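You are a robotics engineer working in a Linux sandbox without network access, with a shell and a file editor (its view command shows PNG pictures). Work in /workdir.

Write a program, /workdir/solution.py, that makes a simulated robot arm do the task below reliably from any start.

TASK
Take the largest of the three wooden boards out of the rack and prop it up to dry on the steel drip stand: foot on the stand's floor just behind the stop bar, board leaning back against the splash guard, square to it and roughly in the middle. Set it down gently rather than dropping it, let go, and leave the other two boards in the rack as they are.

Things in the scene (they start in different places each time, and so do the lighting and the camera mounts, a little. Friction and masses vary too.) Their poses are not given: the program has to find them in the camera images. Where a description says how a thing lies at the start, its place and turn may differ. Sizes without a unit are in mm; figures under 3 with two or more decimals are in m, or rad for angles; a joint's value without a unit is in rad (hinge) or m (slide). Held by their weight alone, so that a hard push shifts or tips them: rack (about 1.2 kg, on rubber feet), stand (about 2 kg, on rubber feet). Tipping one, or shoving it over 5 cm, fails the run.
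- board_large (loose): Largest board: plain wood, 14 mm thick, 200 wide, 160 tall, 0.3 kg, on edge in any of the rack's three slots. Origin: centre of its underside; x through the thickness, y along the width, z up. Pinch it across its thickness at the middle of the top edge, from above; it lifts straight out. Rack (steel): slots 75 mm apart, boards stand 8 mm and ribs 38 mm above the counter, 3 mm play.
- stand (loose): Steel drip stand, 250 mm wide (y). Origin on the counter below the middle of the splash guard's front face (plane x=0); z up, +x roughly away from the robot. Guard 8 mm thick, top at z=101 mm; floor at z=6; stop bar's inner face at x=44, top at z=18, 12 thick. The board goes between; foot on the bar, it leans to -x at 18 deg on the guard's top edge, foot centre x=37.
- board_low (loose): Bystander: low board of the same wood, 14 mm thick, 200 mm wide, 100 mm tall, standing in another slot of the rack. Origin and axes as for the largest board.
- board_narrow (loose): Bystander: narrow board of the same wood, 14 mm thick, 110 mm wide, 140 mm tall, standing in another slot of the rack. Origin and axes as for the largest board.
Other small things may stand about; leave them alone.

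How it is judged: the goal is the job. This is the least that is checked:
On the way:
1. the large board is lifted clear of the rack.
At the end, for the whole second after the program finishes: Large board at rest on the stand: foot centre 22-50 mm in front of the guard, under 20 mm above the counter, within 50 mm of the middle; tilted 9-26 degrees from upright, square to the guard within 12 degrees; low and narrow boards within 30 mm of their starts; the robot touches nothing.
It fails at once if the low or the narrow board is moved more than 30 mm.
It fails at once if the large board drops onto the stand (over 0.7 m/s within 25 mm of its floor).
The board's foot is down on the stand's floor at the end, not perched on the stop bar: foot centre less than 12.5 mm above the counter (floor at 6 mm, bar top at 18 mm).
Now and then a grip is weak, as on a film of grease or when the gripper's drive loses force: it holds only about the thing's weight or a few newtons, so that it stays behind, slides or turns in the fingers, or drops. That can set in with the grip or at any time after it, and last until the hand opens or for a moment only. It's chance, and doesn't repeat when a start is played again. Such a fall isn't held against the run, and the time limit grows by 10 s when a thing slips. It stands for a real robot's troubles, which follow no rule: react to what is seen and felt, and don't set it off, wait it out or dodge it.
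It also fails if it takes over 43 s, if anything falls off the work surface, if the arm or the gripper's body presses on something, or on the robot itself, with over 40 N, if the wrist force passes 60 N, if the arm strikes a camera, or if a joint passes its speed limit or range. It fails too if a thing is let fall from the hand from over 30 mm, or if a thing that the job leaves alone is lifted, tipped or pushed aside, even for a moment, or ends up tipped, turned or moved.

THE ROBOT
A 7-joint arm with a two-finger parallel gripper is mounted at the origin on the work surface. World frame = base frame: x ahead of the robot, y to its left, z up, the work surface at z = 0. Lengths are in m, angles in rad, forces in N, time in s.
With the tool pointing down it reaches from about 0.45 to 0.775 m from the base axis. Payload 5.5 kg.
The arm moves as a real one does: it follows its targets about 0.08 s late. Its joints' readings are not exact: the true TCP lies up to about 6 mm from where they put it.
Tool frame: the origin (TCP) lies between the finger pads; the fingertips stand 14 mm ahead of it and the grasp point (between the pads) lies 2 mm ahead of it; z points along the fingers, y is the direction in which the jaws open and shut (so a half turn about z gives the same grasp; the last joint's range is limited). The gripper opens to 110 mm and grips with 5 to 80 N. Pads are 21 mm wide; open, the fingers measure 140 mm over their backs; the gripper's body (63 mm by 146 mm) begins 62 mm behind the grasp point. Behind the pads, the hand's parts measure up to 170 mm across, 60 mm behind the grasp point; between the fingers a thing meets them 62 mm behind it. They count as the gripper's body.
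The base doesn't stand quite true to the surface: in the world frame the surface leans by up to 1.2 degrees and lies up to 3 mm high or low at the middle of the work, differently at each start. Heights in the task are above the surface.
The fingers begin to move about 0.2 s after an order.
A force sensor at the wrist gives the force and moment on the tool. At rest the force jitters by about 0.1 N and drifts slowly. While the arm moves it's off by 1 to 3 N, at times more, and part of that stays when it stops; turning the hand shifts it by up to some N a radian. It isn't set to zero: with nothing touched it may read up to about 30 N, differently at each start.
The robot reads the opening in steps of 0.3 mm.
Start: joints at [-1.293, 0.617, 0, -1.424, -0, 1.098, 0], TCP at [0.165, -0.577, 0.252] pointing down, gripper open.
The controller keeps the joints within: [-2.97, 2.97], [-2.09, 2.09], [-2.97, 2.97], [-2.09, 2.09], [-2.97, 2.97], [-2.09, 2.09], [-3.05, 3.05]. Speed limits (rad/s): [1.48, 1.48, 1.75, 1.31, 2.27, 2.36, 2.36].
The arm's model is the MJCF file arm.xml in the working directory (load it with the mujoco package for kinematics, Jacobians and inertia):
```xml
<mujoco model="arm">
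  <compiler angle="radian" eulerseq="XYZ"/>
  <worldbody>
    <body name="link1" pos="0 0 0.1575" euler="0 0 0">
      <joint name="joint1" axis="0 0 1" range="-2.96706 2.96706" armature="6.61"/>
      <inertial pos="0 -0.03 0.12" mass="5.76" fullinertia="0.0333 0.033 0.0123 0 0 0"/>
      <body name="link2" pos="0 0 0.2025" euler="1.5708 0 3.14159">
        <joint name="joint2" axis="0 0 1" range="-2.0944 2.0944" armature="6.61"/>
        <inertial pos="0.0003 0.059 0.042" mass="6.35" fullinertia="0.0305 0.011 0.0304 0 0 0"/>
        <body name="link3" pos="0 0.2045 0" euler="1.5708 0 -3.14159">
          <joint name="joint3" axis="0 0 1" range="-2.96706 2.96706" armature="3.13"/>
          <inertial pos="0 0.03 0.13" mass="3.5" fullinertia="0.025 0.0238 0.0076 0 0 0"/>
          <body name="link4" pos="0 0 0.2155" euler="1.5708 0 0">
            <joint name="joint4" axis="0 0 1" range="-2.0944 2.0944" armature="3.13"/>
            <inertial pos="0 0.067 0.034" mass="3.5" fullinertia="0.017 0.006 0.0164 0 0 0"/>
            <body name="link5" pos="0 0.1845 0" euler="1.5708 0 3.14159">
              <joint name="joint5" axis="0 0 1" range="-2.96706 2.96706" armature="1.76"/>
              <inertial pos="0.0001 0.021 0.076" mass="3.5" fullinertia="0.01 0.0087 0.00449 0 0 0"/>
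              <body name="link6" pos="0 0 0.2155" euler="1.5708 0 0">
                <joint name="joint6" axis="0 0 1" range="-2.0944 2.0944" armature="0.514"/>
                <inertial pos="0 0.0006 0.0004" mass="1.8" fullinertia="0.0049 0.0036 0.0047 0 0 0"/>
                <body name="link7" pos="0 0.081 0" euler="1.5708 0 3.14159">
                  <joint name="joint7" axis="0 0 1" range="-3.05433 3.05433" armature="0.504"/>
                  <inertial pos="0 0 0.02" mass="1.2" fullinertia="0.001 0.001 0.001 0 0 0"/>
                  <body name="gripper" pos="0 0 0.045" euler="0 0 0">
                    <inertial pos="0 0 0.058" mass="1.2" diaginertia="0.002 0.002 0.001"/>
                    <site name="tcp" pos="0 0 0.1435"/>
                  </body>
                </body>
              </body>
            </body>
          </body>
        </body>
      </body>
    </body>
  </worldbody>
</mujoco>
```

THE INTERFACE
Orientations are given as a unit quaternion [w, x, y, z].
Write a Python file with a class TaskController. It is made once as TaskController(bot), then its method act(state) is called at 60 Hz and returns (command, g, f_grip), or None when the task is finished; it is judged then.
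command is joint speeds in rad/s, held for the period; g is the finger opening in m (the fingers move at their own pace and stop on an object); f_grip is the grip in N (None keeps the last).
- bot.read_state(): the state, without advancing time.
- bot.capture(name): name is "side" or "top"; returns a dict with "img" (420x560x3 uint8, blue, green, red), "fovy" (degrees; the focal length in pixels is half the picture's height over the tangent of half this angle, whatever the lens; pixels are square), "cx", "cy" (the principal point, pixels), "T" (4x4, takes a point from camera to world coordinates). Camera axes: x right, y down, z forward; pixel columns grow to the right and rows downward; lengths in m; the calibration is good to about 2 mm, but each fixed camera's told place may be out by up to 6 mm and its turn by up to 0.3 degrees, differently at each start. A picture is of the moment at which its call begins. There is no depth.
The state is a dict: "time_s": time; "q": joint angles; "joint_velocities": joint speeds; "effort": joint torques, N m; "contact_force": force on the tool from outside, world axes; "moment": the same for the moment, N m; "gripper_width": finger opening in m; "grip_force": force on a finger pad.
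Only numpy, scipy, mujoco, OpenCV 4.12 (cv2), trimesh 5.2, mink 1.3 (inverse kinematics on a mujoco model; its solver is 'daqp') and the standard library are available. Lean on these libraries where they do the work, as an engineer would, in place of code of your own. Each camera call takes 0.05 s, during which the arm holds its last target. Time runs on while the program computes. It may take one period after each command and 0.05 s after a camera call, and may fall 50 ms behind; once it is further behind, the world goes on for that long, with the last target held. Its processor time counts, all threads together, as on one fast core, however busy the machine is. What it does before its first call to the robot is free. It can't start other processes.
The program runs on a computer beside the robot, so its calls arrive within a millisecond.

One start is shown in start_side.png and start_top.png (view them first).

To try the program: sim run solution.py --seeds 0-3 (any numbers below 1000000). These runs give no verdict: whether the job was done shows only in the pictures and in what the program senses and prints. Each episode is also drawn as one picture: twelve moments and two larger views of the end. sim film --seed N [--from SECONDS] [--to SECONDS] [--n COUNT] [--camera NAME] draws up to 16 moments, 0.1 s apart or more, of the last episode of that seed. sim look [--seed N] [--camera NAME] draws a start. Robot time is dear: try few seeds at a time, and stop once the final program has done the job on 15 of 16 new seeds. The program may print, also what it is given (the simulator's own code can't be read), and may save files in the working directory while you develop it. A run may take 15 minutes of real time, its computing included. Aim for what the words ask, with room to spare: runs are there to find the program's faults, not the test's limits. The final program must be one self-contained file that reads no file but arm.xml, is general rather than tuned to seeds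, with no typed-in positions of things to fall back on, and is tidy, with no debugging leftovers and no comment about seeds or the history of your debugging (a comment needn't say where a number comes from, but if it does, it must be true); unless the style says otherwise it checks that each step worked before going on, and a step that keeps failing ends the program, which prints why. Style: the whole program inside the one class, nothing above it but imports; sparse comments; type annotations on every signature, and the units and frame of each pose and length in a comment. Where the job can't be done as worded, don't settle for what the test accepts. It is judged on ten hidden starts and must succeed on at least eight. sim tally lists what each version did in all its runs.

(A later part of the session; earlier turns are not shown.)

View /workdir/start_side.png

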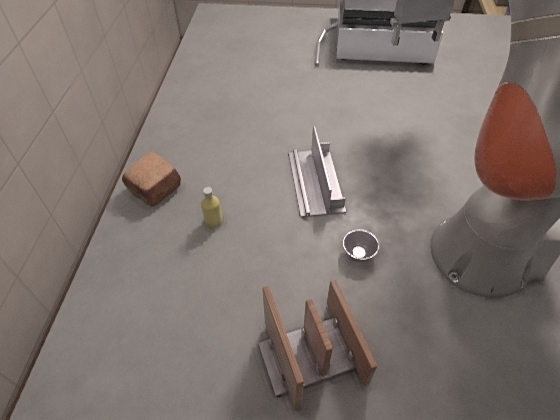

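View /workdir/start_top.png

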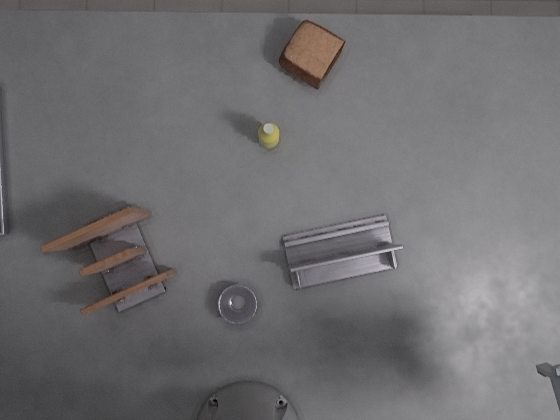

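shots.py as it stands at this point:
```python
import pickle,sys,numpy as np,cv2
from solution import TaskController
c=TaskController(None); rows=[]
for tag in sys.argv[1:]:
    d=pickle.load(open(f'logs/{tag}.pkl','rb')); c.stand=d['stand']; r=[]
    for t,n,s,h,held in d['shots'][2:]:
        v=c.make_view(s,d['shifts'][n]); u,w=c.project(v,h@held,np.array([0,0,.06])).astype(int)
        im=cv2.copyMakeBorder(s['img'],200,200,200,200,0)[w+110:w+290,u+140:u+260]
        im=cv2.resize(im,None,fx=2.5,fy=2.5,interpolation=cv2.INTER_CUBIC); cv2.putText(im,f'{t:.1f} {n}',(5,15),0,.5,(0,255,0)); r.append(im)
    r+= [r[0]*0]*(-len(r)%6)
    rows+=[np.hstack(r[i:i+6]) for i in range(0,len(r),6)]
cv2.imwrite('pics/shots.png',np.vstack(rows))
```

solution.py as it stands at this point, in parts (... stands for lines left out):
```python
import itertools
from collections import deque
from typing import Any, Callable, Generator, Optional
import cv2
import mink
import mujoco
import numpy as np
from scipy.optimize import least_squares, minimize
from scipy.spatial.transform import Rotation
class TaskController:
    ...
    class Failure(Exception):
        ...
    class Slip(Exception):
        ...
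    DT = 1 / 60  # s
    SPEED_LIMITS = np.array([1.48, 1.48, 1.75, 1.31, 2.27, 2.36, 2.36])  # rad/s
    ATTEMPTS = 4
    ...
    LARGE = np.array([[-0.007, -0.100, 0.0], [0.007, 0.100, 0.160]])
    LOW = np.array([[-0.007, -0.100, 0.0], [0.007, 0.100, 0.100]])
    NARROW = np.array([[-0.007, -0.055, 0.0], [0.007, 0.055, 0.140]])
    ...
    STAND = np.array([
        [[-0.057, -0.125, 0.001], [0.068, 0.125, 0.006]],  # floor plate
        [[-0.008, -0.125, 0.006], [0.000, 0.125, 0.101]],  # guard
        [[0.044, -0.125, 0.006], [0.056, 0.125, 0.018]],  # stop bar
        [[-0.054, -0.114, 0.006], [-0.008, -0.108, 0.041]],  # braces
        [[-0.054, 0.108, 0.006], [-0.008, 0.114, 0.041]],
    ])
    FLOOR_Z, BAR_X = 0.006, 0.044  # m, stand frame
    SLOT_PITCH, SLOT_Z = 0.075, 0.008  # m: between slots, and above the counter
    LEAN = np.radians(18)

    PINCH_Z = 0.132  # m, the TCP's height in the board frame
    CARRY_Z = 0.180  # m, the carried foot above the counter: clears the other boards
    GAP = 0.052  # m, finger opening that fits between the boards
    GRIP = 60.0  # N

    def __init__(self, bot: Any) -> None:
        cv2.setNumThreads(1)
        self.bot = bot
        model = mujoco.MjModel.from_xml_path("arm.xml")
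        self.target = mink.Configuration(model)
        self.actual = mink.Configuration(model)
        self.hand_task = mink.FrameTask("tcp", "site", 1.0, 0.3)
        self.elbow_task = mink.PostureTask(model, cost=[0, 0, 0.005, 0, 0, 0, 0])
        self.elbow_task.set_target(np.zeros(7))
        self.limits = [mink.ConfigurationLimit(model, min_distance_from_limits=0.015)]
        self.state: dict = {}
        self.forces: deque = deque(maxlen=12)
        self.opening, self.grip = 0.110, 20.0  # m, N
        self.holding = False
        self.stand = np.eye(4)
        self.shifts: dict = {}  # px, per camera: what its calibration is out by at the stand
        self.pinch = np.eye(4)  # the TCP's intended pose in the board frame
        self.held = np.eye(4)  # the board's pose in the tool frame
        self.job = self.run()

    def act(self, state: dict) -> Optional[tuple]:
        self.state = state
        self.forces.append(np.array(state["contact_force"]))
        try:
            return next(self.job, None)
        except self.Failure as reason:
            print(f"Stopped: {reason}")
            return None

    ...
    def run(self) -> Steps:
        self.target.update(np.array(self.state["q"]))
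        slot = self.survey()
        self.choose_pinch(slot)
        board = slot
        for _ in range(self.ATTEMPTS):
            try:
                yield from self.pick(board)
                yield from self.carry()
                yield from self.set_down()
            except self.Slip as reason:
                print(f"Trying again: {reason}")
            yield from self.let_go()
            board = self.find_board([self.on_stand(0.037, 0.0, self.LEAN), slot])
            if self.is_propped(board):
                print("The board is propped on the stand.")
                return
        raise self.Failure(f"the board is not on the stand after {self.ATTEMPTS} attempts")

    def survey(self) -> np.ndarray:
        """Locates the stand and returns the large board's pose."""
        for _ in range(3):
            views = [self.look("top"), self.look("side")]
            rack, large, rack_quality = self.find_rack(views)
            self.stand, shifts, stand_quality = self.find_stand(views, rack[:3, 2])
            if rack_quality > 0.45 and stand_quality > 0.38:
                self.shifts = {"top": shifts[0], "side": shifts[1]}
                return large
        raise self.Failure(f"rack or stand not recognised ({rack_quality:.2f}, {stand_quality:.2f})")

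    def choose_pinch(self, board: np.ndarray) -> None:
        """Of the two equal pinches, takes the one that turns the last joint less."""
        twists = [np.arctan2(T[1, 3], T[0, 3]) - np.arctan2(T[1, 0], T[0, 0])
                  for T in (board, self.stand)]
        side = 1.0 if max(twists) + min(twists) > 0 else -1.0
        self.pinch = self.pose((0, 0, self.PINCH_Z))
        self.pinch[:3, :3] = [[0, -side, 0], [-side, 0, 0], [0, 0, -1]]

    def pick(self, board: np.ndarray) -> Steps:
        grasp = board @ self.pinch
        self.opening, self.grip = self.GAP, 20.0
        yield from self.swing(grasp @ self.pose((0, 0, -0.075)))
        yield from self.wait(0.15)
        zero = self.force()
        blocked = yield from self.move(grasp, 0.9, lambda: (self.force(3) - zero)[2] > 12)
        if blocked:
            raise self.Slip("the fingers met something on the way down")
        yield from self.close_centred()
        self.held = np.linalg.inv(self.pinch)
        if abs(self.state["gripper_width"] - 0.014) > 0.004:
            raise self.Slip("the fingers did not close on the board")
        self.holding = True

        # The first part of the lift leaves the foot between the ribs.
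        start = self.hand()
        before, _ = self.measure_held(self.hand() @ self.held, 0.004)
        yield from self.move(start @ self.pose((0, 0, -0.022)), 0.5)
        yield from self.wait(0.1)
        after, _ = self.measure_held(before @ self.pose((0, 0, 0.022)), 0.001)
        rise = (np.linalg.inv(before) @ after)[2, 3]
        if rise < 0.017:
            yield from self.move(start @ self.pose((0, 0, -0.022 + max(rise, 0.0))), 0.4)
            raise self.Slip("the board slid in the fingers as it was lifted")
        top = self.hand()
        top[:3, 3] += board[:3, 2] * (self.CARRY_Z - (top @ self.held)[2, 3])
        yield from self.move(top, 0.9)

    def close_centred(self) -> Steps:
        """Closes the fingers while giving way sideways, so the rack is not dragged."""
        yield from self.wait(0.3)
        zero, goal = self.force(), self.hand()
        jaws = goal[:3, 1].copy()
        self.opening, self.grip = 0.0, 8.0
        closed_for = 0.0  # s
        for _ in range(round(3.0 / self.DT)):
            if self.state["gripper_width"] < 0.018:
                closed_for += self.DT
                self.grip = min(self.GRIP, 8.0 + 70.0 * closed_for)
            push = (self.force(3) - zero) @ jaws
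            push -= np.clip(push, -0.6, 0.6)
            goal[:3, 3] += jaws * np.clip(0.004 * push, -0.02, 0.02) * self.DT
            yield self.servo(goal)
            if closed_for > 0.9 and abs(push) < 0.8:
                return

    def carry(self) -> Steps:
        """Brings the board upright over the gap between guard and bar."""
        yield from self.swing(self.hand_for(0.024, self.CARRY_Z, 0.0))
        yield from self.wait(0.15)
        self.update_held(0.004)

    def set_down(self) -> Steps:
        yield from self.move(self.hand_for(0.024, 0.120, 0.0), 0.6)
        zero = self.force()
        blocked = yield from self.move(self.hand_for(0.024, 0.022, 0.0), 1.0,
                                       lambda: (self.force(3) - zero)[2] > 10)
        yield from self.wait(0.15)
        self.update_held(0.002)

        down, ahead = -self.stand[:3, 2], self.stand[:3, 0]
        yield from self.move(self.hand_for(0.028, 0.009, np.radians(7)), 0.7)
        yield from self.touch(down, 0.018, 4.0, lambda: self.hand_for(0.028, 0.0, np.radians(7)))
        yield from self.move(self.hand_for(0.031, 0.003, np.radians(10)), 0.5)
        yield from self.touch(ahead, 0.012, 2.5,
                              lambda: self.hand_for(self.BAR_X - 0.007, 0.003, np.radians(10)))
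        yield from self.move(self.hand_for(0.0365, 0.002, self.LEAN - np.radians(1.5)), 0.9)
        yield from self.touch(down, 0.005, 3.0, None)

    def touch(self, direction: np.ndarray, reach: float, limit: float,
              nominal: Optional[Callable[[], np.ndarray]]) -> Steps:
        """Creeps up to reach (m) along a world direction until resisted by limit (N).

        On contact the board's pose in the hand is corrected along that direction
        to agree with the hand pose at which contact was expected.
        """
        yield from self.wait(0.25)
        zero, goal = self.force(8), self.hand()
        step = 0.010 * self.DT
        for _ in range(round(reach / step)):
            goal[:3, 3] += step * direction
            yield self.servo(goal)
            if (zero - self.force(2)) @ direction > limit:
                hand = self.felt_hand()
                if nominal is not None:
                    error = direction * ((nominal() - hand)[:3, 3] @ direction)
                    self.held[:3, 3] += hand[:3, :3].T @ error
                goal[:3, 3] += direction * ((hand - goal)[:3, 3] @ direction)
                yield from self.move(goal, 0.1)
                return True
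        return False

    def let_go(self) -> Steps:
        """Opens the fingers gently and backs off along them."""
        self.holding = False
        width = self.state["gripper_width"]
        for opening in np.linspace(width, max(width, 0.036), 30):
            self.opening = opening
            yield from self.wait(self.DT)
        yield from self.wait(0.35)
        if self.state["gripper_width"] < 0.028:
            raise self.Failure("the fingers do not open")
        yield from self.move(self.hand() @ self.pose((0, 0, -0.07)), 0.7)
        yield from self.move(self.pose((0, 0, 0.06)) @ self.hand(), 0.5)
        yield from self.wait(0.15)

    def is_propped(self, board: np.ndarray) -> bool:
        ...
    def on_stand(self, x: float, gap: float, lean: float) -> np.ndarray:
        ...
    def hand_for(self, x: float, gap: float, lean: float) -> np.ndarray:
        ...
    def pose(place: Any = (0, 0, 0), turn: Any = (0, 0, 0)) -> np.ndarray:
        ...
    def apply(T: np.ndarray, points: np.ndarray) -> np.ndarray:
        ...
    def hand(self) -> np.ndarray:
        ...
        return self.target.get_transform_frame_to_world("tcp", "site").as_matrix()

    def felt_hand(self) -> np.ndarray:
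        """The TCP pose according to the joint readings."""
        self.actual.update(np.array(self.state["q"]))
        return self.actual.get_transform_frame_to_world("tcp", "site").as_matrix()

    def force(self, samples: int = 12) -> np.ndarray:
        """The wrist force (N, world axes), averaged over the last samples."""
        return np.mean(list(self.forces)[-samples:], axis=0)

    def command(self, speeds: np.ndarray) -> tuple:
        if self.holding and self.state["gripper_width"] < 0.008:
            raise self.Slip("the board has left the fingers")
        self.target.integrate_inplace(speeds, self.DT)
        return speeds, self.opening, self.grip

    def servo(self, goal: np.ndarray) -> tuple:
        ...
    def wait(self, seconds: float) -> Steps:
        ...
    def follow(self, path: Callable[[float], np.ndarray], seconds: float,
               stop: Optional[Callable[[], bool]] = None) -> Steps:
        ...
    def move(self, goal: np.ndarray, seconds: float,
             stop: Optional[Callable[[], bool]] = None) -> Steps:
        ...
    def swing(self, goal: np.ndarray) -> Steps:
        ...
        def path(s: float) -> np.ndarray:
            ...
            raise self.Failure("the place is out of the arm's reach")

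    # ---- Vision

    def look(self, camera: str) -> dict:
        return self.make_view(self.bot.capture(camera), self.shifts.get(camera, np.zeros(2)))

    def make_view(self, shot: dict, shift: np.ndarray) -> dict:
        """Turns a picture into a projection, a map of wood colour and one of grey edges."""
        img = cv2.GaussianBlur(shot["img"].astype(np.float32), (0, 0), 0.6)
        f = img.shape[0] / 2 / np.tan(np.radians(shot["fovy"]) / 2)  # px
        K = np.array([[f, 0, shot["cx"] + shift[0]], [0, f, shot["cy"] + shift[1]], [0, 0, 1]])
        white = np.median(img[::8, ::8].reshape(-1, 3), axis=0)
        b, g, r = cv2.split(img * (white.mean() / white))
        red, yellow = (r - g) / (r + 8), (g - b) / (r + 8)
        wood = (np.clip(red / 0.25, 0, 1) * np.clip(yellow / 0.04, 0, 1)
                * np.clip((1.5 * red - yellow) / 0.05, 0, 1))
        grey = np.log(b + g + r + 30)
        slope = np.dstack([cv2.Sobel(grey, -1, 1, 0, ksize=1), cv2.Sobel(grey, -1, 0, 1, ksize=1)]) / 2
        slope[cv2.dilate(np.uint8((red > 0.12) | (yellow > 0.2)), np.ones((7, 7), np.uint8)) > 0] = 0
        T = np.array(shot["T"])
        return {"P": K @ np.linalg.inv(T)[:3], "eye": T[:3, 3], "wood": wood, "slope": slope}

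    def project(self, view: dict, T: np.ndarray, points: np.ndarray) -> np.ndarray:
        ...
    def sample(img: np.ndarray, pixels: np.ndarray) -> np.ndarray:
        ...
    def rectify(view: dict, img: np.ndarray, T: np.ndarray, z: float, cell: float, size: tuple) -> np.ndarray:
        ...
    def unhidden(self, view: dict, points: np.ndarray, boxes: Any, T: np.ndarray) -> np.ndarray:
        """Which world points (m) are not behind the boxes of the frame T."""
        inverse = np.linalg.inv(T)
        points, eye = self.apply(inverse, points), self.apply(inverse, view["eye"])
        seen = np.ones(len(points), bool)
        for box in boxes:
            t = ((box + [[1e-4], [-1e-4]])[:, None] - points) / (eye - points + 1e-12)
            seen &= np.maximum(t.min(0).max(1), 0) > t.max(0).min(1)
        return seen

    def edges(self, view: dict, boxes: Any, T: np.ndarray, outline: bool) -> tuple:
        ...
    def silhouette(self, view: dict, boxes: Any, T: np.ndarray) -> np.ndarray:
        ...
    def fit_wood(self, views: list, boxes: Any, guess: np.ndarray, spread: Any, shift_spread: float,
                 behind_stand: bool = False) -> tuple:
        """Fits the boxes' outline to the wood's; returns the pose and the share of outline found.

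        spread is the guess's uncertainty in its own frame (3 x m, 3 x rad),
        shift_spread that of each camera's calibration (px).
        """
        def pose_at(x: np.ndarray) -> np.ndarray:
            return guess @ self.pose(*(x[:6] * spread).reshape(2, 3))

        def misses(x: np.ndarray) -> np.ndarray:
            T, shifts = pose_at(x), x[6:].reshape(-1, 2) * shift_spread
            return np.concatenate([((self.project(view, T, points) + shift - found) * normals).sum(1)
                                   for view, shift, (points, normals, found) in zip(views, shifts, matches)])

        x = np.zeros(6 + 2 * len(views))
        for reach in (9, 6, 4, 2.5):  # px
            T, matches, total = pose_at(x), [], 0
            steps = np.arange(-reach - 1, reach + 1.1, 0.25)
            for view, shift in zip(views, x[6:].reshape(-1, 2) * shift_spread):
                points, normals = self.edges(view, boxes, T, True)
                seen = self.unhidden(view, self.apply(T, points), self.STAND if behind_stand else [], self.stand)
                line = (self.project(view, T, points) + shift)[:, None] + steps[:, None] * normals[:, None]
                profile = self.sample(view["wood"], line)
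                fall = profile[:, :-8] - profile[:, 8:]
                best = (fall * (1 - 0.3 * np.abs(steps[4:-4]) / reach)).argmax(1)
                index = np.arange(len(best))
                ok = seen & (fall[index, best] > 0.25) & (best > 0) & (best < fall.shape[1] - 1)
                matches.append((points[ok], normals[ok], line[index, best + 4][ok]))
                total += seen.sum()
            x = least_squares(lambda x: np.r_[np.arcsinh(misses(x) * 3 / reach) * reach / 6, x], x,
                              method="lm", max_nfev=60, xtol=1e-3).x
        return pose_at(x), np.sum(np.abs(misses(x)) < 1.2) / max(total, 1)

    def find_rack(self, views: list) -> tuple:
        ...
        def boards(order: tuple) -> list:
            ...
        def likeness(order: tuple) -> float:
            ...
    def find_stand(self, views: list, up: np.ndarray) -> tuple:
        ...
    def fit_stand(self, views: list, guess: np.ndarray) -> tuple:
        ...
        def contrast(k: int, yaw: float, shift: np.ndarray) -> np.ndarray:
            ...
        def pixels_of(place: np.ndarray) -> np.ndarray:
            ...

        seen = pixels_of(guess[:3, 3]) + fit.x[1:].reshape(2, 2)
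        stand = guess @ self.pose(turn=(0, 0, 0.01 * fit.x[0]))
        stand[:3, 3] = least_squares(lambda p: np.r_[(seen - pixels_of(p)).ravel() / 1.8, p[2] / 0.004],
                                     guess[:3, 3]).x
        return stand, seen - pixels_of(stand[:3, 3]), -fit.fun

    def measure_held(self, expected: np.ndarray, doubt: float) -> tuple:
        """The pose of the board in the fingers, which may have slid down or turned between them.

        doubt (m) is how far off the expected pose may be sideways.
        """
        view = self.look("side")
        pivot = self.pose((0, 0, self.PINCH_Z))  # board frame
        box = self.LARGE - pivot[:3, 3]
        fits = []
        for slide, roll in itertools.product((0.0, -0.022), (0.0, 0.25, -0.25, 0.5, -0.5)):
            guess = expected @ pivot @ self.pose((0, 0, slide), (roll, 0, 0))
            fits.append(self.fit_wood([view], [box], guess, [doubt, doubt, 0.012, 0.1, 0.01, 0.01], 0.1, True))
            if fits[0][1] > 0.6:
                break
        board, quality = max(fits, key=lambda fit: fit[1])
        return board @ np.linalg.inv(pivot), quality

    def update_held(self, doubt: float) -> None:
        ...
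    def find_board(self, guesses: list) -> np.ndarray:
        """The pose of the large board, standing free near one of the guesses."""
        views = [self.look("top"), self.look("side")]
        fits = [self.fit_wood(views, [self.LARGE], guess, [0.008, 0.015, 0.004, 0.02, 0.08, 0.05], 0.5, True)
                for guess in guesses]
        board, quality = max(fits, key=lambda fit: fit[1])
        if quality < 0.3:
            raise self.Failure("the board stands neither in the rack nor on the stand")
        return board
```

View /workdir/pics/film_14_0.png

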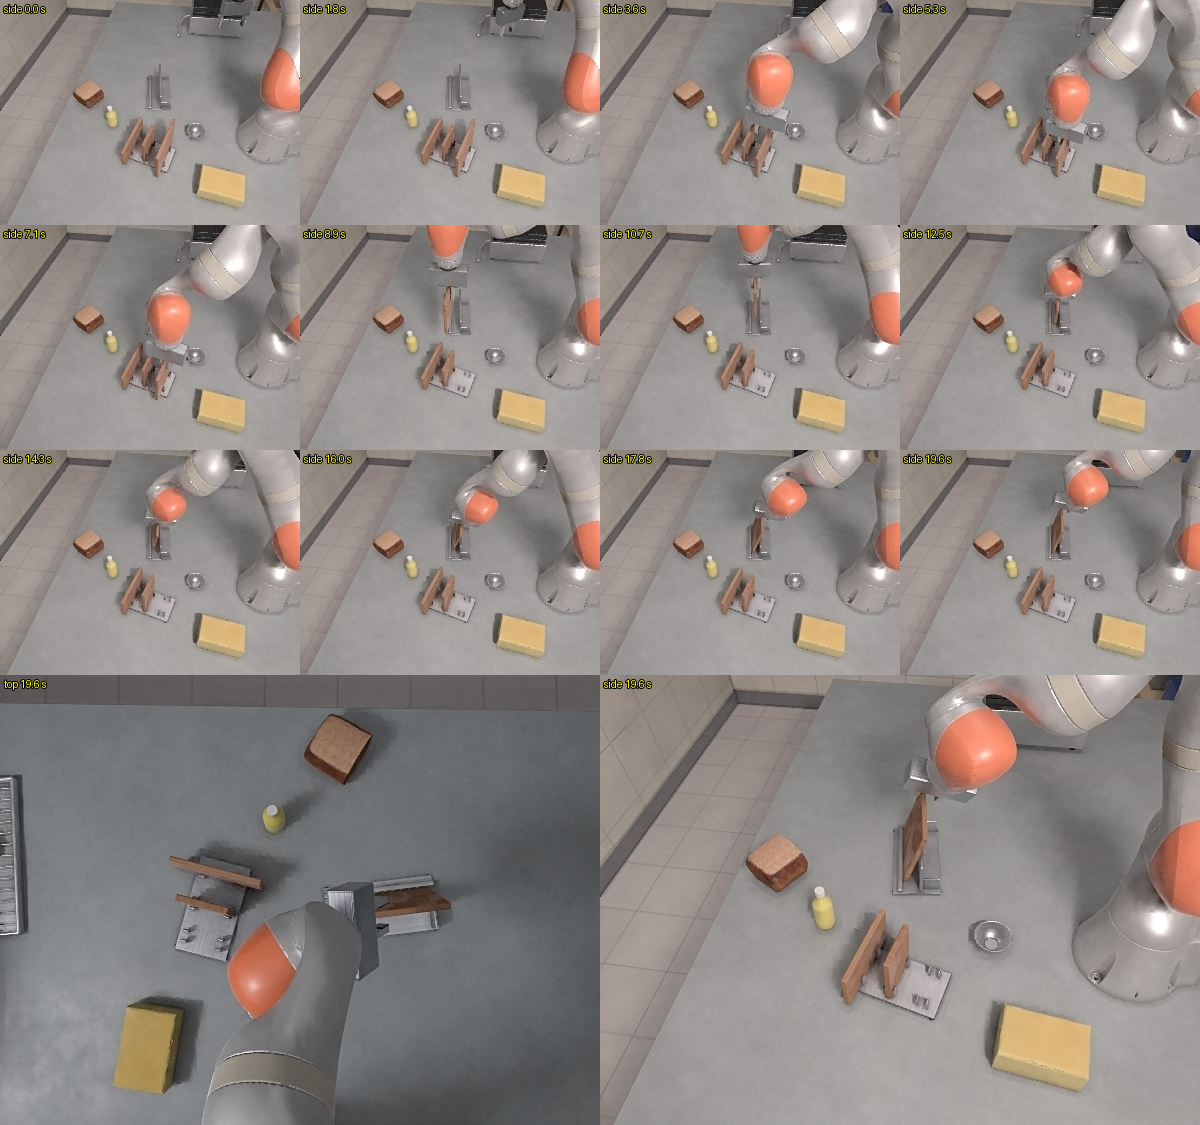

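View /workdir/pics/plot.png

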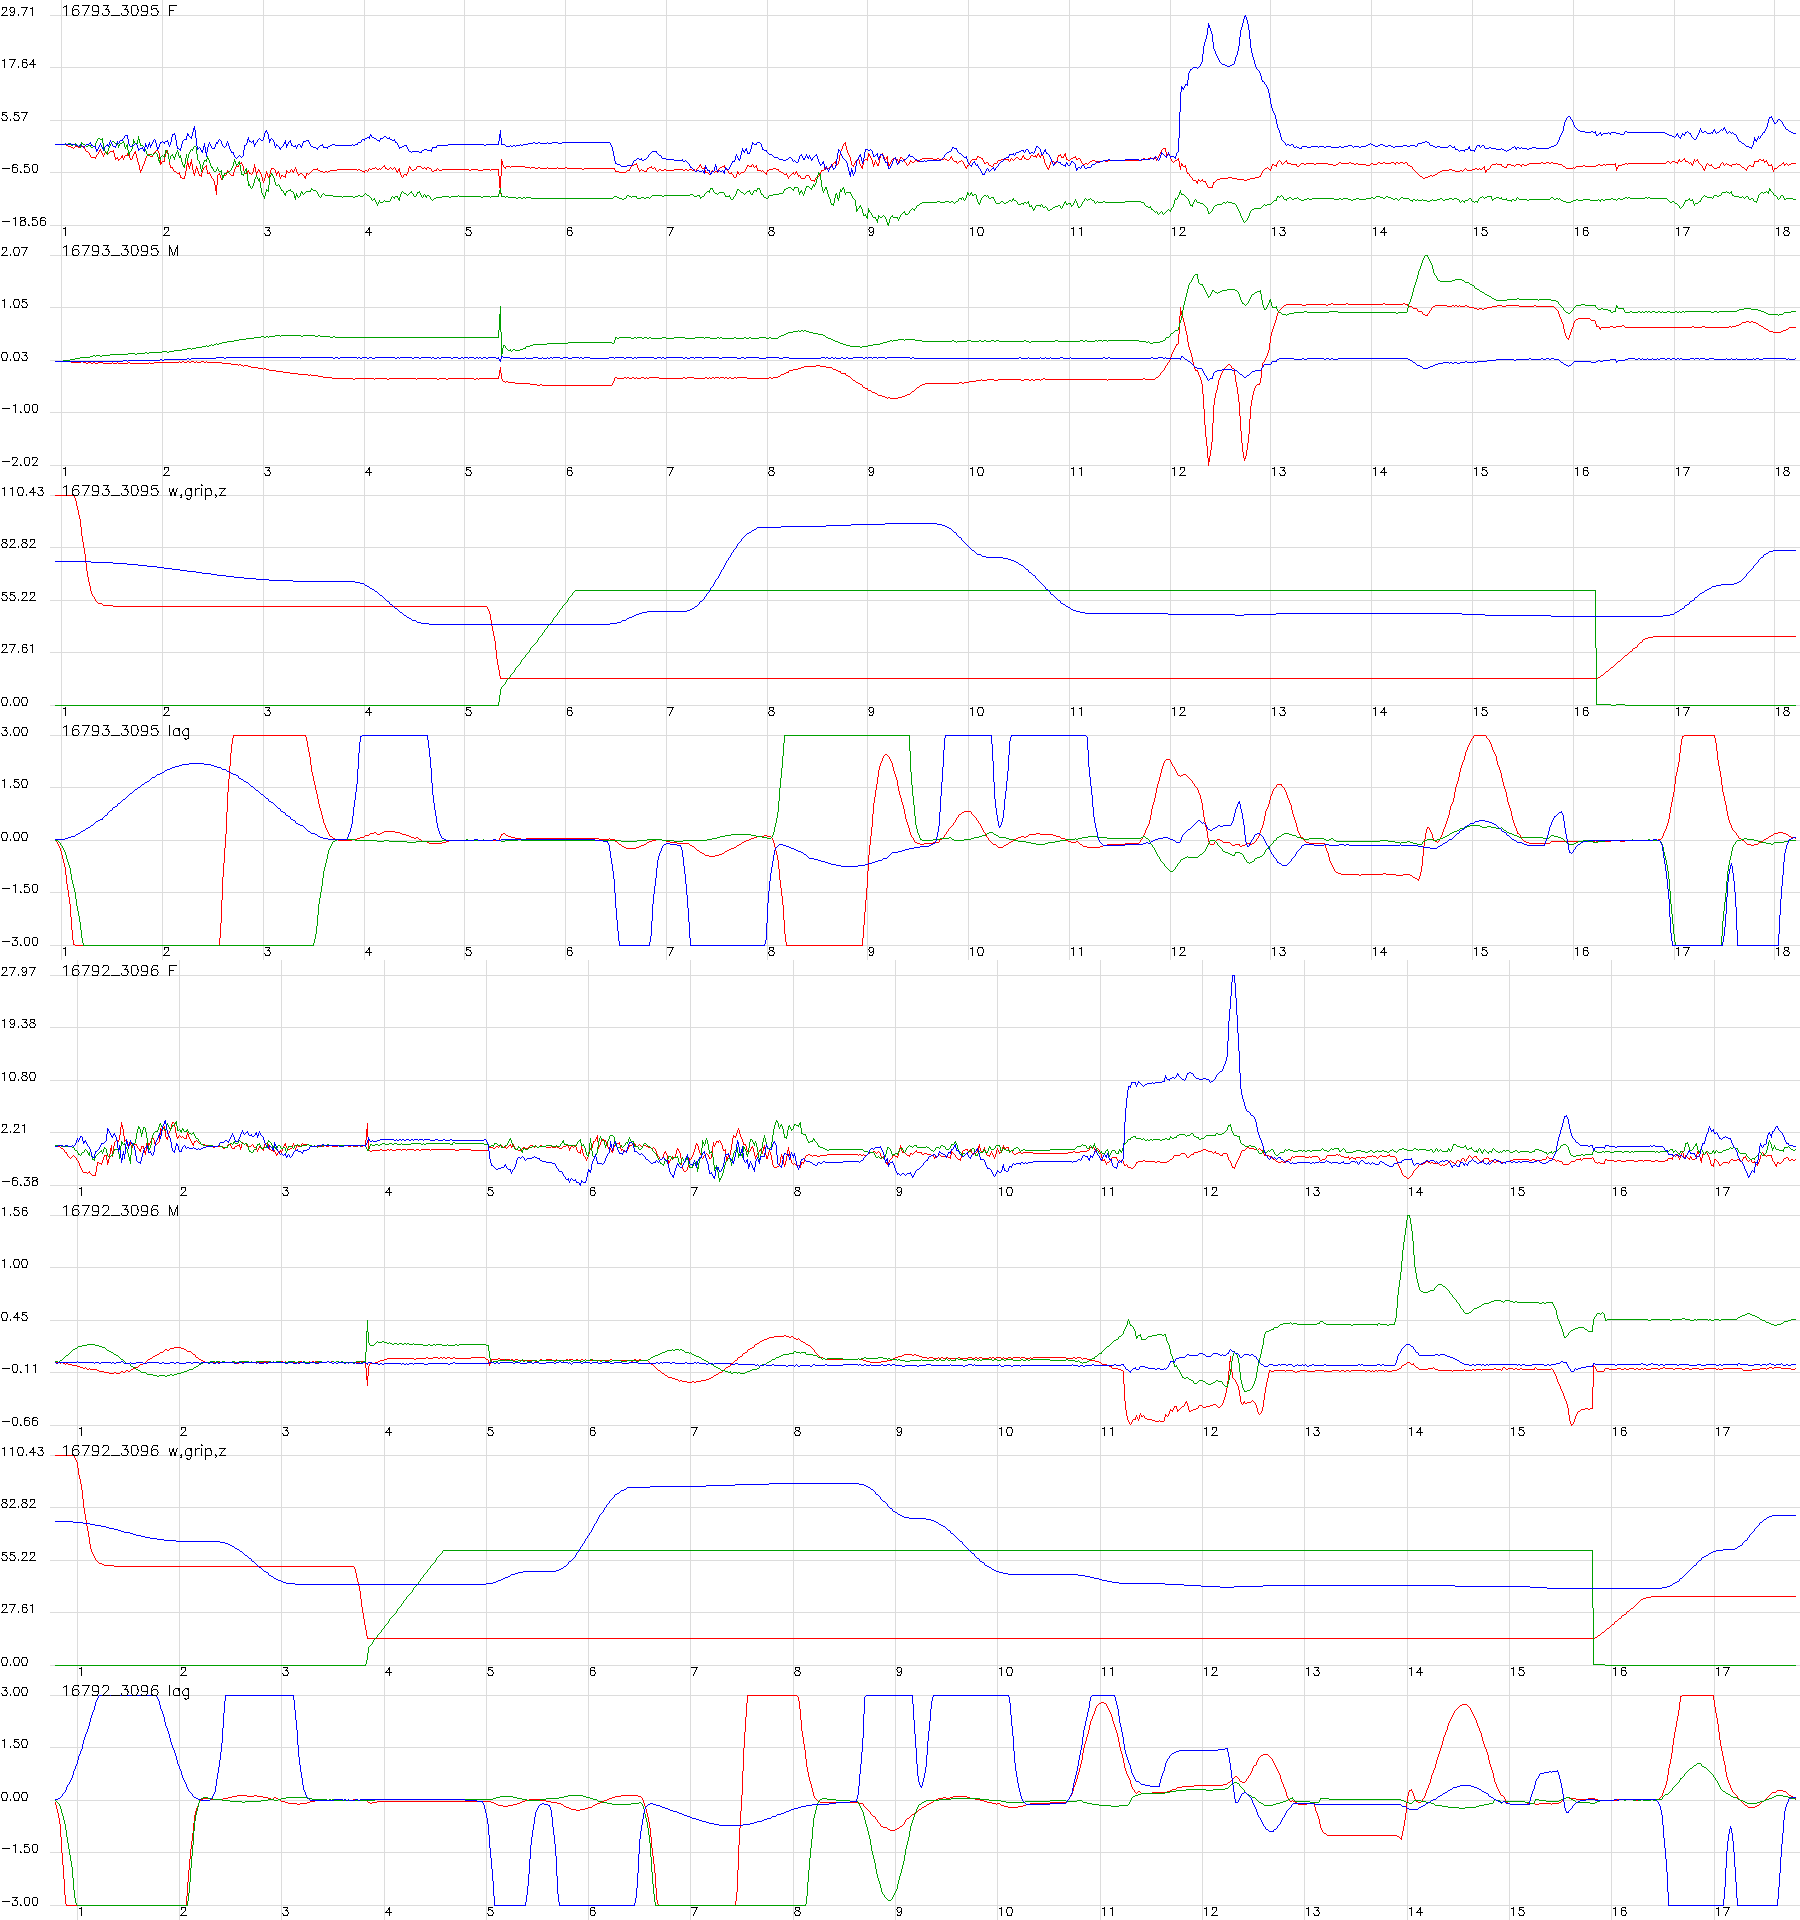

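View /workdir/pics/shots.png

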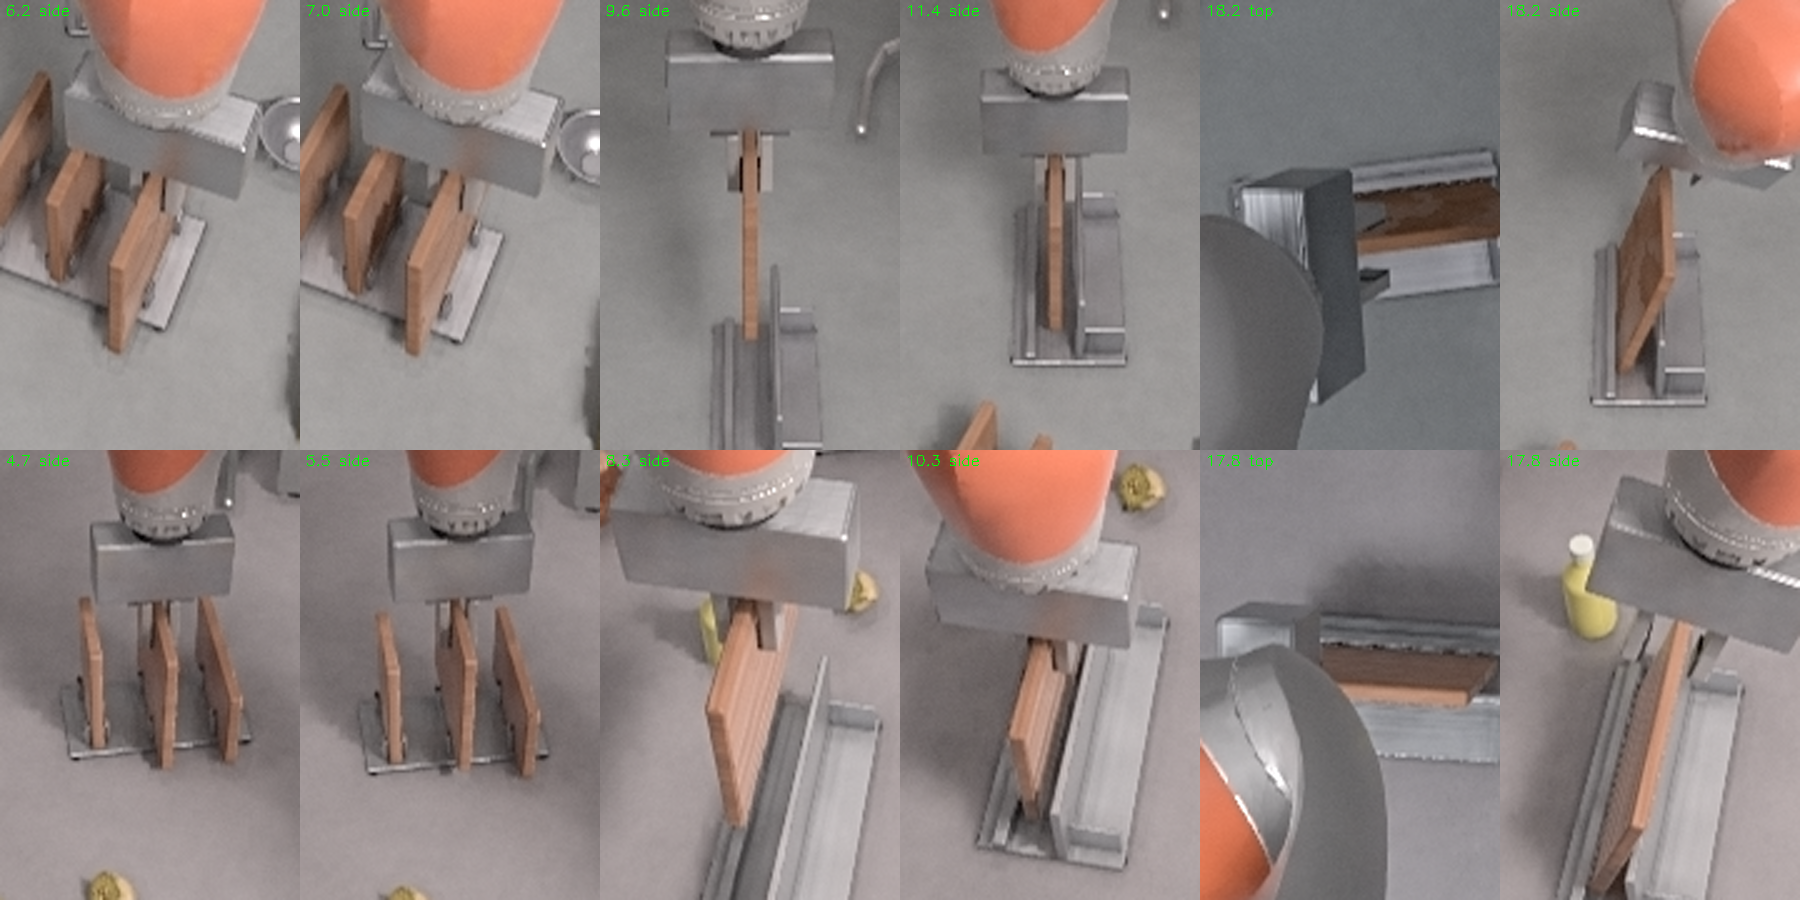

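```bash
cd /workdir; cat > ed.py <<'E'
import re
s=open('solution.py').read()
def between(a,b,new):
    global s
    i=s.index(a); j=s.index(b,i); s=s[:i]+new+s[j:]
def rep(a,b):
    global s
    assert s.count(a)==1,a; s=s.replace(a,b)
rep('''    FLOOR_Z, BAR_X''','''    HAND = np.array([  # tool frame, with a margin: what can hide the board
        [[-0.018, -0.032, -0.060], [0.018, 0.032, 0.022]],
        [[-0.040, -0.090, -0.160], [0.040, 0.090, -0.050]],
        [[-0.085, -0.085, -0.380], [0.085, 0.085, -0.160]],
    ])
    FLOOR_Z, BAR_X''')
rep('''    LEAN = np.radians(18)
''','''    LEAN = np.radians(18)  # of the propped board
    ENTRY_X, ENTRY_LEAN = 0.027, np.radians(6.5)  # m (stand frame), rad: clear of guard and bar
''')
rep('''    GRIP = 60.0  # N
''','''    GRIP = 60.0  # N
    LEVER = 0.28  # m, from the wrist sensor to the held board's foot
''')
rep('''        self.forces: deque = deque(maxlen=12)''','''        self.wrenches: deque = deque(maxlen=8)''')
rep('''self.forces.append(np.array(state["contact_force"]))''','''self.wrenches.append(np.r_[state["contact_force"], state["moment"]])''')
rep('''        self.shifts: dict = {}  # px, per camera: what its calibration is out by at the stand''','''        self.side_shift = np.zeros(2)  # px: what the side camera is out by at the stand''')
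rep('''self.shifts = {"top": shifts[0], "side": shifts[1]}''','''self.side_shift = shifts[1]''')
rep('''views = [self.look("top"), self.look("side")]
            rack,''','''views = [self.make_view(self.bot.capture(name), np.zeros(2)) for name in ("top", "side")]
            rack,''')
rep("side = 1.0 if max(twists) + min(twists) > 0 else -1.0","side = 1.0 if twists[0] + 1.5 * twists[1] > 0 else -1.0")
rep('''                yield from self.carry()
''','''                yield from self.swing(self.hand_for(self.ENTRY_X, self.CARRY_Z, self.ENTRY_LEAN))
''')
between('    def pick(','    def let_go(','''    def pick(self, board: np.ndarray) -> Steps:
        grasp = board @ self.pinch
        self.opening, self.grip = self.GAP, 20.0
        yield from self.swing(grasp @ self.pose((0, 0, -0.075)))
        yield from self.wait(0.2)
        zero = self.wrench()
        if (yield from self.move(grasp, 1.2, lambda: (self.wrench(2) - zero)[2] > 10)):
            raise self.Slip("the fingers met something on the way down")
        yield from self.close_centred()
        if abs(self.state["gripper_width"] - 0.014) > 0.004:
            raise self.Slip("the fingers did not close on the board")
        self.held, self.holding = np.linalg.inv(self.pinch), True

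        # The first part of the lift leaves the foot between the ribs.
        start, lift = self.hand(), 0.022  # m
        before, _ = self.measure_held(start @ self.held, [0.004, 0.004, 0.004, 0.002, 0.01, 0.01])
        yield from self.move(start @ self.pose((0, 0, -lift)), 0.5)
        yield from self.wait(0.1)
        after, _ = self.measure_held(before @ self.pose((0, 0, lift)), [0.001, 0.0005, 0.012, 0.002, 0.005, 0.005])
        rise = (np.linalg.inv(before) @ after)[2, 3]
        if rise < lift - 0.006:
            yield from self.move(start @ self.pose((0, 0, min(0.0, rise - lift + 0.003))), 0.5)
            raise self.Slip("the board slid in the fingers as it was lifted")
        top = self.hand()
        top[:3, 3] += board[:3, 2] * (self.CARRY_Z - (top @ self.held)[2, 3])
        yield from self.move(top, 1.1)

    def close_centred(self) -> Steps:
        """Closes the fingers while giving way sideways, so the rack is not dragged."""
        yield from self.wait(0.25)
        zero, goal = self.wrench(), self.hand()
        jaws = goal[:3, 1].copy()
        self.grip = 8.0
        closed_for = 0.0  # s
        for _ in range(round(3.0 / self.DT)):
            self.opening = max(0.0, self.opening - 0.07 * self.DT)
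            if self.state["gripper_width"] < 0.018:
                closed_for += self.DT
                self.grip = min(self.GRIP, 8.0 + 90.0 * closed_for)
            push = self.push_on_foot(zero) @ jaws
            push -= np.clip(push, -0.3, 0.3)
            goal[:3, 3] += jaws * np.clip(0.003 * push, -0.02, 0.02) * self.DT
            yield self.servo(goal)
            if closed_for > 0.7 and abs(push) < 0.7:
                return

    def set_down(self) -> Steps:
        """Lowers the foot to the floor, brings it up to the bar and leans the board back."""
        down, ahead = -self.stand[:3, 2], self.stand[:3, 0]
        yield from self.wait(0.15)
        sag = self.check_held()
        zero = self.wrench()
        for gap, seconds in ((0.035, 1.1), (0.012, 0.5)):
            goal = self.hand_for(self.ENTRY_X, gap + sag, self.ENTRY_LEAN)
            if (yield from self.move(goal, seconds, lambda: (self.wrench(2) - zero)[2] > 10)):
                yield from self.move(self.pose(-0.015 * down) @ self.felt_hand(), 0.3)
            yield from self.wait(0.15)
            sag = self.check_held()

        # A lighter grip lets the floor level a board that has turned in the fingers.
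        self.grip = 22.0
        seated = self.hand_for(self.ENTRY_X, 0.0, self.ENTRY_LEAN)
        yield from self.move(self.hand_for(self.ENTRY_X, 0.012 + sag, self.ENTRY_LEAN), 0.2)
        yield from self.touch(seated, down, 0.012, 9.0, lambda zero: (self.wrench(2) - zero)[:3])
        self.grip = self.GRIP

        lean = np.radians(10)
        yield from self.move(self.hand_for(0.031, 0.003, lean), 0.5)
        yield from self.touch(self.hand_for(self.BAR_X - 0.007, 0.003, lean), ahead, 0.007, 1.2, self.push_on_foot)

        lean = self.LEAN - np.radians(1.5)
        yield from self.move(self.hand_for(0.0365, 0.003, lean), 0.9)
        yield from self.touch(self.hand_for(0.0365, 0.0, lean), down, 0.003, 3.0,
                              lambda zero: (self.wrench(2) - zero)[:3])

    def touch(self, expected: np.ndarray, direction: np.ndarray, overrun: float, limit: float,
              load: Callable[[np.ndarray], np.ndarray]) -> Steps:
        """Creeps along a world direction until load resists with limit (N); True if it does.

        Goes at most overrun (m) past the expected TCP pose. On contact, the
        board's place in the hand is corrected by the difference.
        """
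        yield from self.wait(0.25)
        zero, goal, resistance = self.wrench(), self.hand(), 0.0
        while (goal - expected)[:3, 3] @ direction < overrun:
            goal[:3, 3] += direction * (0.012 if resistance < 2.0 else 0.006) * self.DT
            yield self.servo(goal)
            resistance = -load(zero) @ direction
            if resistance > limit:
                hand = self.felt_hand()
                self.held[:3, 3] += hand[:3, :3].T @ direction * ((expected - hand)[:3, 3] @ direction)
                goal[:3, 3] += direction * ((hand - goal)[:3, 3] @ direction)
                yield self.servo(goal)
                yield from self.wait(0.1)
                return True
        return False

''')
between('    def force(','    def command(','''    def wrench(self, samples: int = 8) -> np.ndarray:
        """Wrist force (N) and moment (N m) in world axes, averaged over the last samples."""
        return np.mean(list(self.wrenches)[-samples:], axis=0)

    def push_on_foot(self, zero: np.ndarray) -> np.ndarray:
        """The sideways force on the board's foot (N, world axes), from the moment, which is less noisy."""
        return np.cross((self.wrench(2) - zero)[3:], self.hand()[:3, 2]) / self.LEVER

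''')
between('    def look(','    def make_view(','''    def look(self) -> dict:
        return self.make_view(self.bot.capture("side"), self.side_shift)

''')
rep("behind_stand: bool = False) -> tuple:","screens: Any = ()) -> tuple:")
rep("shift_spread that of each camera's calibration (px).","shift_spread that of each camera's calibration (px); screens are the\n        (boxes, pose) of things that may hide the wood.")
rep('''                seen = self.unhidden(view, self.apply(T, points), self.STAND if behind_stand else [], self.stand)
''','''                seen = np.ones(len(points), bool)
                for screen in screens:
                    seen &= self.unhidden(view, self.apply(T, points), *screen)
''')
s=s[:s.index('    def measure_held(')]+'''    def screens(self) -> list:
        return [(self.STAND[1:3], self.stand), (self.HAND, self.hand())]

    def measure_held(self, expected: np.ndarray, spread: list) -> tuple:
        """The pose of the board in the fingers, which may have slid down, and the fit's quality."""
        view, pivot = self.look(), self.pose((0, 0, self.PINCH_Z))  # pivot: board frame
        fits = []
        for slide in (0.0, 0.02, 0.035):  # m
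            board, quality = self.fit_wood([view], [self.LARGE - pivot[:3, 3]],
                                           expected @ self.pose((0, 0, self.PINCH_Z - slide)),
                                           spread, 0.1, self.screens())
            fits.append((board @ np.linalg.inv(pivot), quality))
            if quality > 0.75:
                break
        return max(fits, key=lambda fit: fit[1])

    def check_held(self) -> float:
        """Corrects the held board's place across its thickness; returns how far (m) it hangs low.

        Seen nearly edge-on, sliding and turning look alike, so the rest is left to touch.
        """
        expected = self.hand() @ self.held
        board, quality = self.measure_held(expected, [0.004, 0.002, 0.012, 0.03, 0.01, 0.01])
        if quality < 0.35:
            return 0.03
        error = np.linalg.inv(expected) @ board  # board frame
        self.held = self.held @ self.pose((error[0, 3], 0, 0))
        return max(0.0, 0.1 * abs(error[2, 1]) - error[2, 3])

    def find_board(self, guesses: list) -> np.ndarray:
        """The pose of the large board, standing free near one of the guesses."""
        view = self.look()
        fits = [self.fit_wood([view], [self.LARGE], guess, [0.008, 0.015, 0.003, 0.01, 0.08, 0.05], 0.3,
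                              self.screens()) for guess in guesses]
        board, quality = max(fits, key=lambda fit: fit[1])
        if quality < 0.4:
            raise self.Failure("the board stands neither in the rack nor on the stand")
        return board
'''
open('solution.py','w').write(s)
E
python ed.py
sed -i 's/shifts=self.shifts/shifts=dict(side=self.side_shift,top=np.zeros(2))/' wrap.txt
cat >> wrap.txt <<'E'
    def fit_wood(self,*a):
        r=super().fit_wood(*a)
        if not self.holding: self.P("   fit",round(r[1],2))
        return r
E
cat solution.py wrap.txt > dev.py
cat > off2.py <<'E'
import pickle,sys,numpy as np
from dev import TaskController
for tag in sys.argv[1:]:
    d=pickle.load(open(f'logs/{tag}.pkl','rb'))
    for t,n,s,h,held in d['shots'][2:-2]:
        class B:
            def capture(_,n): return s
        c=TaskController(B()); c.state=dict(time_s=t); c.stand=d['stand']; c.side_shift=d['shifts']['side']; c.hand=lambda:h; c.held=held.copy(); c.holding=True
        print('sag',c.check_held())
E
python off2.py 16793_3095 16792_3096 | grep -v ^log
```

```text
6.25 held [-0.5 -1.7  3. ] [-0.5 -0.2  0.1] 0.95
sag 0.0
7.00 held [-0.6 -1.3  2.8] [-0.4 -0.1 -0. ] 0.91
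sag 0.0
9.61 held [ 2.7  0.4 -1.7] [ 0.1 -0.3  0.3] 0.96
sag 0.0018929053980216268
11.41 held [-0.3  0.5 -1.1] [ 0.2 -0.7  0.6] 0.68
sag 0.001413725530441198
4.73 held [-3.6 -1.   4.3] [-0.5 -0.  -0.1] 0.84
sag 0.0
5.55 held [-4.3 -1.5  4. ] [-0.7  0.1 -0.2] 0.95
sag 0.0
8.35 held [-5.2 -4.1 14.7] [-1.  -0.3  0.5] 0.81
sag 0.0
10.35 held [-0.7 -1.5  7.1] [-0.4 -0.1  0. ] 0.86
sag 0.0
```

```bash
cd /workdir; time sim run dev.py --seeds 2-5
```

```text
seed 2: ran (22.0 s, 0.67 s of it while the program computed)
  peaks (forces smoothed over 0.04 s; joint_speed as a share of its limit): {'wrist_N': 11.36, 'joint_speed': 0.75}
  printed:
    log 17041_4784
    0.00    fit 0.87
    0.00 board [377.7 319.8  12.2] [ 0.1 -0.6  5.6] stand [ 446.  -336.1   -1.7] [  0.2  -0.6 -15.3]
    5.47 close
    7.15 closed [-0.  0. -0.] [-0.  0. -0.] 0.0139 60.0
    7.15 held [ 2.  -4.6  1.2] [-0.  -0.3 -0.1] 0.98
    7.80 held [ 0.5 -0.1  1.4] [-0.  -0.  -0.1] 0.95
    11.42 held [3.5 0.1 4.7] [ 0.  -0.1 -0. ] 1.0
    12.72 held [-0.   0.5  0.5] [ 0.2  0.1 -0.1] 1.0
    13.42 held [ 0.6  0.1 -0.4] [ 0.   0.1 -0. ] 0.94
    15.23 touch True [ 0.1 -0.   0.5] [0. 0. 0.] at [27.   0.   6.8] [-0.  -6.5  0. ]
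    16.88 touch True [-2.3 -0.   0.4] [0. 0. 0.] at [37.   0.  10.2] [ -0. -10.  -0.]
    18.45 touch True [-0.1 -0.  -0.2] [0. 0. 0.] at [36.5 -0.   8. ] [ -0.  -16.5  -0. ]
    20.65    fit 0.5
    20.65    fit 0.0
    20.65 final [38.2  3.1  8.8] [  0.1 -17.9  -0.4]
    The board is propped on the stand.
    20.65 end; max|q| [1.29 0.66 0.07 1.91 0.32 1.1  2.29]
seed 3: ran (32.77 s, 0.74 s of it while the program computed)
  peaks (forces smoothed over 0.04 s; joint_speed as a share of its limit): {'wrist_N': 5.08, 'joint_speed': 0.72}
  printed:
    log 17041_4789
    0.00    fit 0.81
    0.00 board [ 398.5 -215.1    5.5] [ 0.3 -1.5 22. ] stand [435.3 259.9  -2.8] [  0.7  -1.4 -11.6]
    4.84 close
    6.53 closed [ 0.  -0.4 -0. ] [-0.  0.  0.] 0.0139 59.9
    6.53 held [ 0.4  1.1 -0.3] [-0.  -0.3  0.2] 0.66
    7.22 held [  0.    0.  -11.3] [-0.  -0.1  0.1] 0.69
    Trying again: the board slid in the fingers as it was lifted
    9.97    fit 0.0
    9.97    fit 0.81
    9.97 final [  60.4 -467.3   13.5] [ 0.1 -0.5 34.4]
    12.03 close
    13.71 closed [ 0.   0.7 -0. ] [-0.  0.  0.] 0.0139 59.8
    13.71 held [ 0.4 -0.2  0.7] [-0.  -0.2  0.1] 0.66
    14.36 held [ 0.1  0.  -8.8] [-0.  -0.1  0. ] 0.75
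    Trying again: the board slid in the fingers as it was lifted
    17.11    fit 0.0
    17.11    fit 0.78
    17.11 final [  60.8 -468.3   13.5] [-0.  -0.1 35.2]
    19.16 close
    20.84 closed [-0.   1.1  0. ] [ 0. -0. -0.] 0.0139 59.7
    20.84 held [ 0.2 -0.4  0.8] [-0.  -0.2  0. ] 0.68
    21.49 held [ 0.3  0.  -7.8] [-0.  -0.1  0. ] 0.73
    Trying again: the board slid in the fingers as it was lifted
    24.29    fit 0.0
    24.29    fit 0.8
    24.29 final [  62.1 -470.5   13.7] [-0.1 -0.  35.3]
    26.34 close
    28.02 closed [-0.  1.  0.] [ 0. -0. -0.] 0.0139 59.7
    28.02 held [-0.  -0.3  0.5] [-0.  -0.1 -0. ] 0.63
    28.68 held [ 0.4  0.  -6. ] [-0.  -0.1  0.1] 0.71
    Trying again: the board slid in the fingers as it was lifted
    31.43    fit 0.0
    31.43    fit 0.76
    31.43 final [  62.1 -470.    13.8] [-0.1 -0.1 35.4]
    Stopped: the board is not on the stand after 4 attempts
    31.43 end; max|q| [1.29 0.62 0.08 2.   0.05 1.1  2.52]
seed 4: ran (20.3 s, 0.68 s of it while the program computed)
  peaks (forces smoothed over 0.04 s; joint_speed as a share of its limit): {'wrist_N': 12.25, 'joint_speed': 0.76}
  printed:
    log 17041_4787
    0.00    fit 0.76
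    0.00 board [523.9 351.9   7.9] [-0.1  0.7 -3.2] stand [ 481.4 -149.2    0.2] [ -0.2   0.7 -11.2]
    5.30 close
    6.98 closed [-0. -1.  0.] [-0. -0. -0.] 0.0139 59.5
    6.98 held [-5.9 -2.6 -0.1] [-0.   0.2  0.1] 0.45
    7.63 held [-0.   0.  -0.7] [-0.  0. -0.] 0.38
    10.55 held [-2.9 -0.4 -0.4] [-0.1  0.   0.2] 0.57
    11.85 held [-2.5 -1.2  3.2] [-0.4  0.2  0.1] 0.55
    12.55 held [-0.6 -0.6  4.5] [-0.2  0.2  0.1] 0.87
    13.83 touch True [-0.6  0.  -5. ] [0. 0. 0.] at [27.   0.   6.8] [-0.  -6.5  0. ]
    15.08 touch True [ 2.5  0.  -0.4] [0. 0. 0.] at [37.   0.  10.2] [ -0. -10.  -0.]
    16.75 touch True [0.3 0.  0.9] [0. 0. 0.] at [36.5 -0.   8. ] [ -0.  -16.5  -0. ]
    18.95    fit 0.9
    18.95    fit 0.0
    18.95 final [32.  -3.5  6.7] [ -0.  -15.8   0.2]
    The board is propped on the stand.
    18.95 end; max|q| [1.29 0.83 0.06 2.04 0.08 1.3  1.77]
seed 5: ran (19.31 s, 0.66 s of it while the program computed)
  peaks (forces smoothed over 0.04 s; joint_speed as a share of its limit): {'wrist_N': 12.57, 'joint_speed': 0.71}
  printed:
    log 17041_4788
    0.00    fit 0.84
    0.00 board [ 551.4 -358.4    1.6] [  0.1   0.2 -22.5] stand [631.1 221.5  -1.6] [  0.2   0.1 -15.9]
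    4.09 close
    5.78 closed [-0.   0.8  0. ] [ 0. -0. -0.] 0.0139 59.6
    5.78 held [ 3.8 -0.2  1.7] [-0.  -0.1  0.2] 0.81
    6.42 held [0.2 0.  0.3] [ 0. -0.  0.] 1.0
    9.38 held [-0.8 -0.9  5.8] [-0.1  0.   0.1] 1.0
    10.68 held [ 0.9 -4.1 11.3] [-1.1 -0.4  0.2] 1.0
    11.38 held [-2.1 -3.2  9.7] [-0.9  0.2  0.1] 0.87
    12.66 touch True [-0.6  0.  -4.8] [0. 0. 0.] at [27.   0.   6.8] [ 0.  -6.5 -0. ]
    14.16 touch True [-0.5  0.   0.1] [0. 0. 0.] at [37.  -0.  10.2] [ -0. -10.   0.]
    15.76 touch True [ 0.1 -0.   0.3] [0. 0. 0.] at [36.5  0.   8. ] [  0.  -16.5   0. ]
    17.96    fit 0.82
    17.96    fit 0.0
    17.96 final [35.1 -8.3  7.6] [ -0.1 -15.    0.6]
    The board is propped on the stand.
    17.96 end; max|q| [1.29 0.89 0.08 1.49 0.28 1.32 1.76]
seed 2 drawn, picture: /workdir/pics/film_18_2.png
seed 3 drawn, picture: /workdir/pics/film_18_3.png
seed 4 drawn, picture: /workdir/pics/film_18_4.png
seed 5 drawn, picture: /workdir/pics/film_18_5.png
4 run

real	1m6.607s
user	0m0.057s
sys	0m0.004s
```

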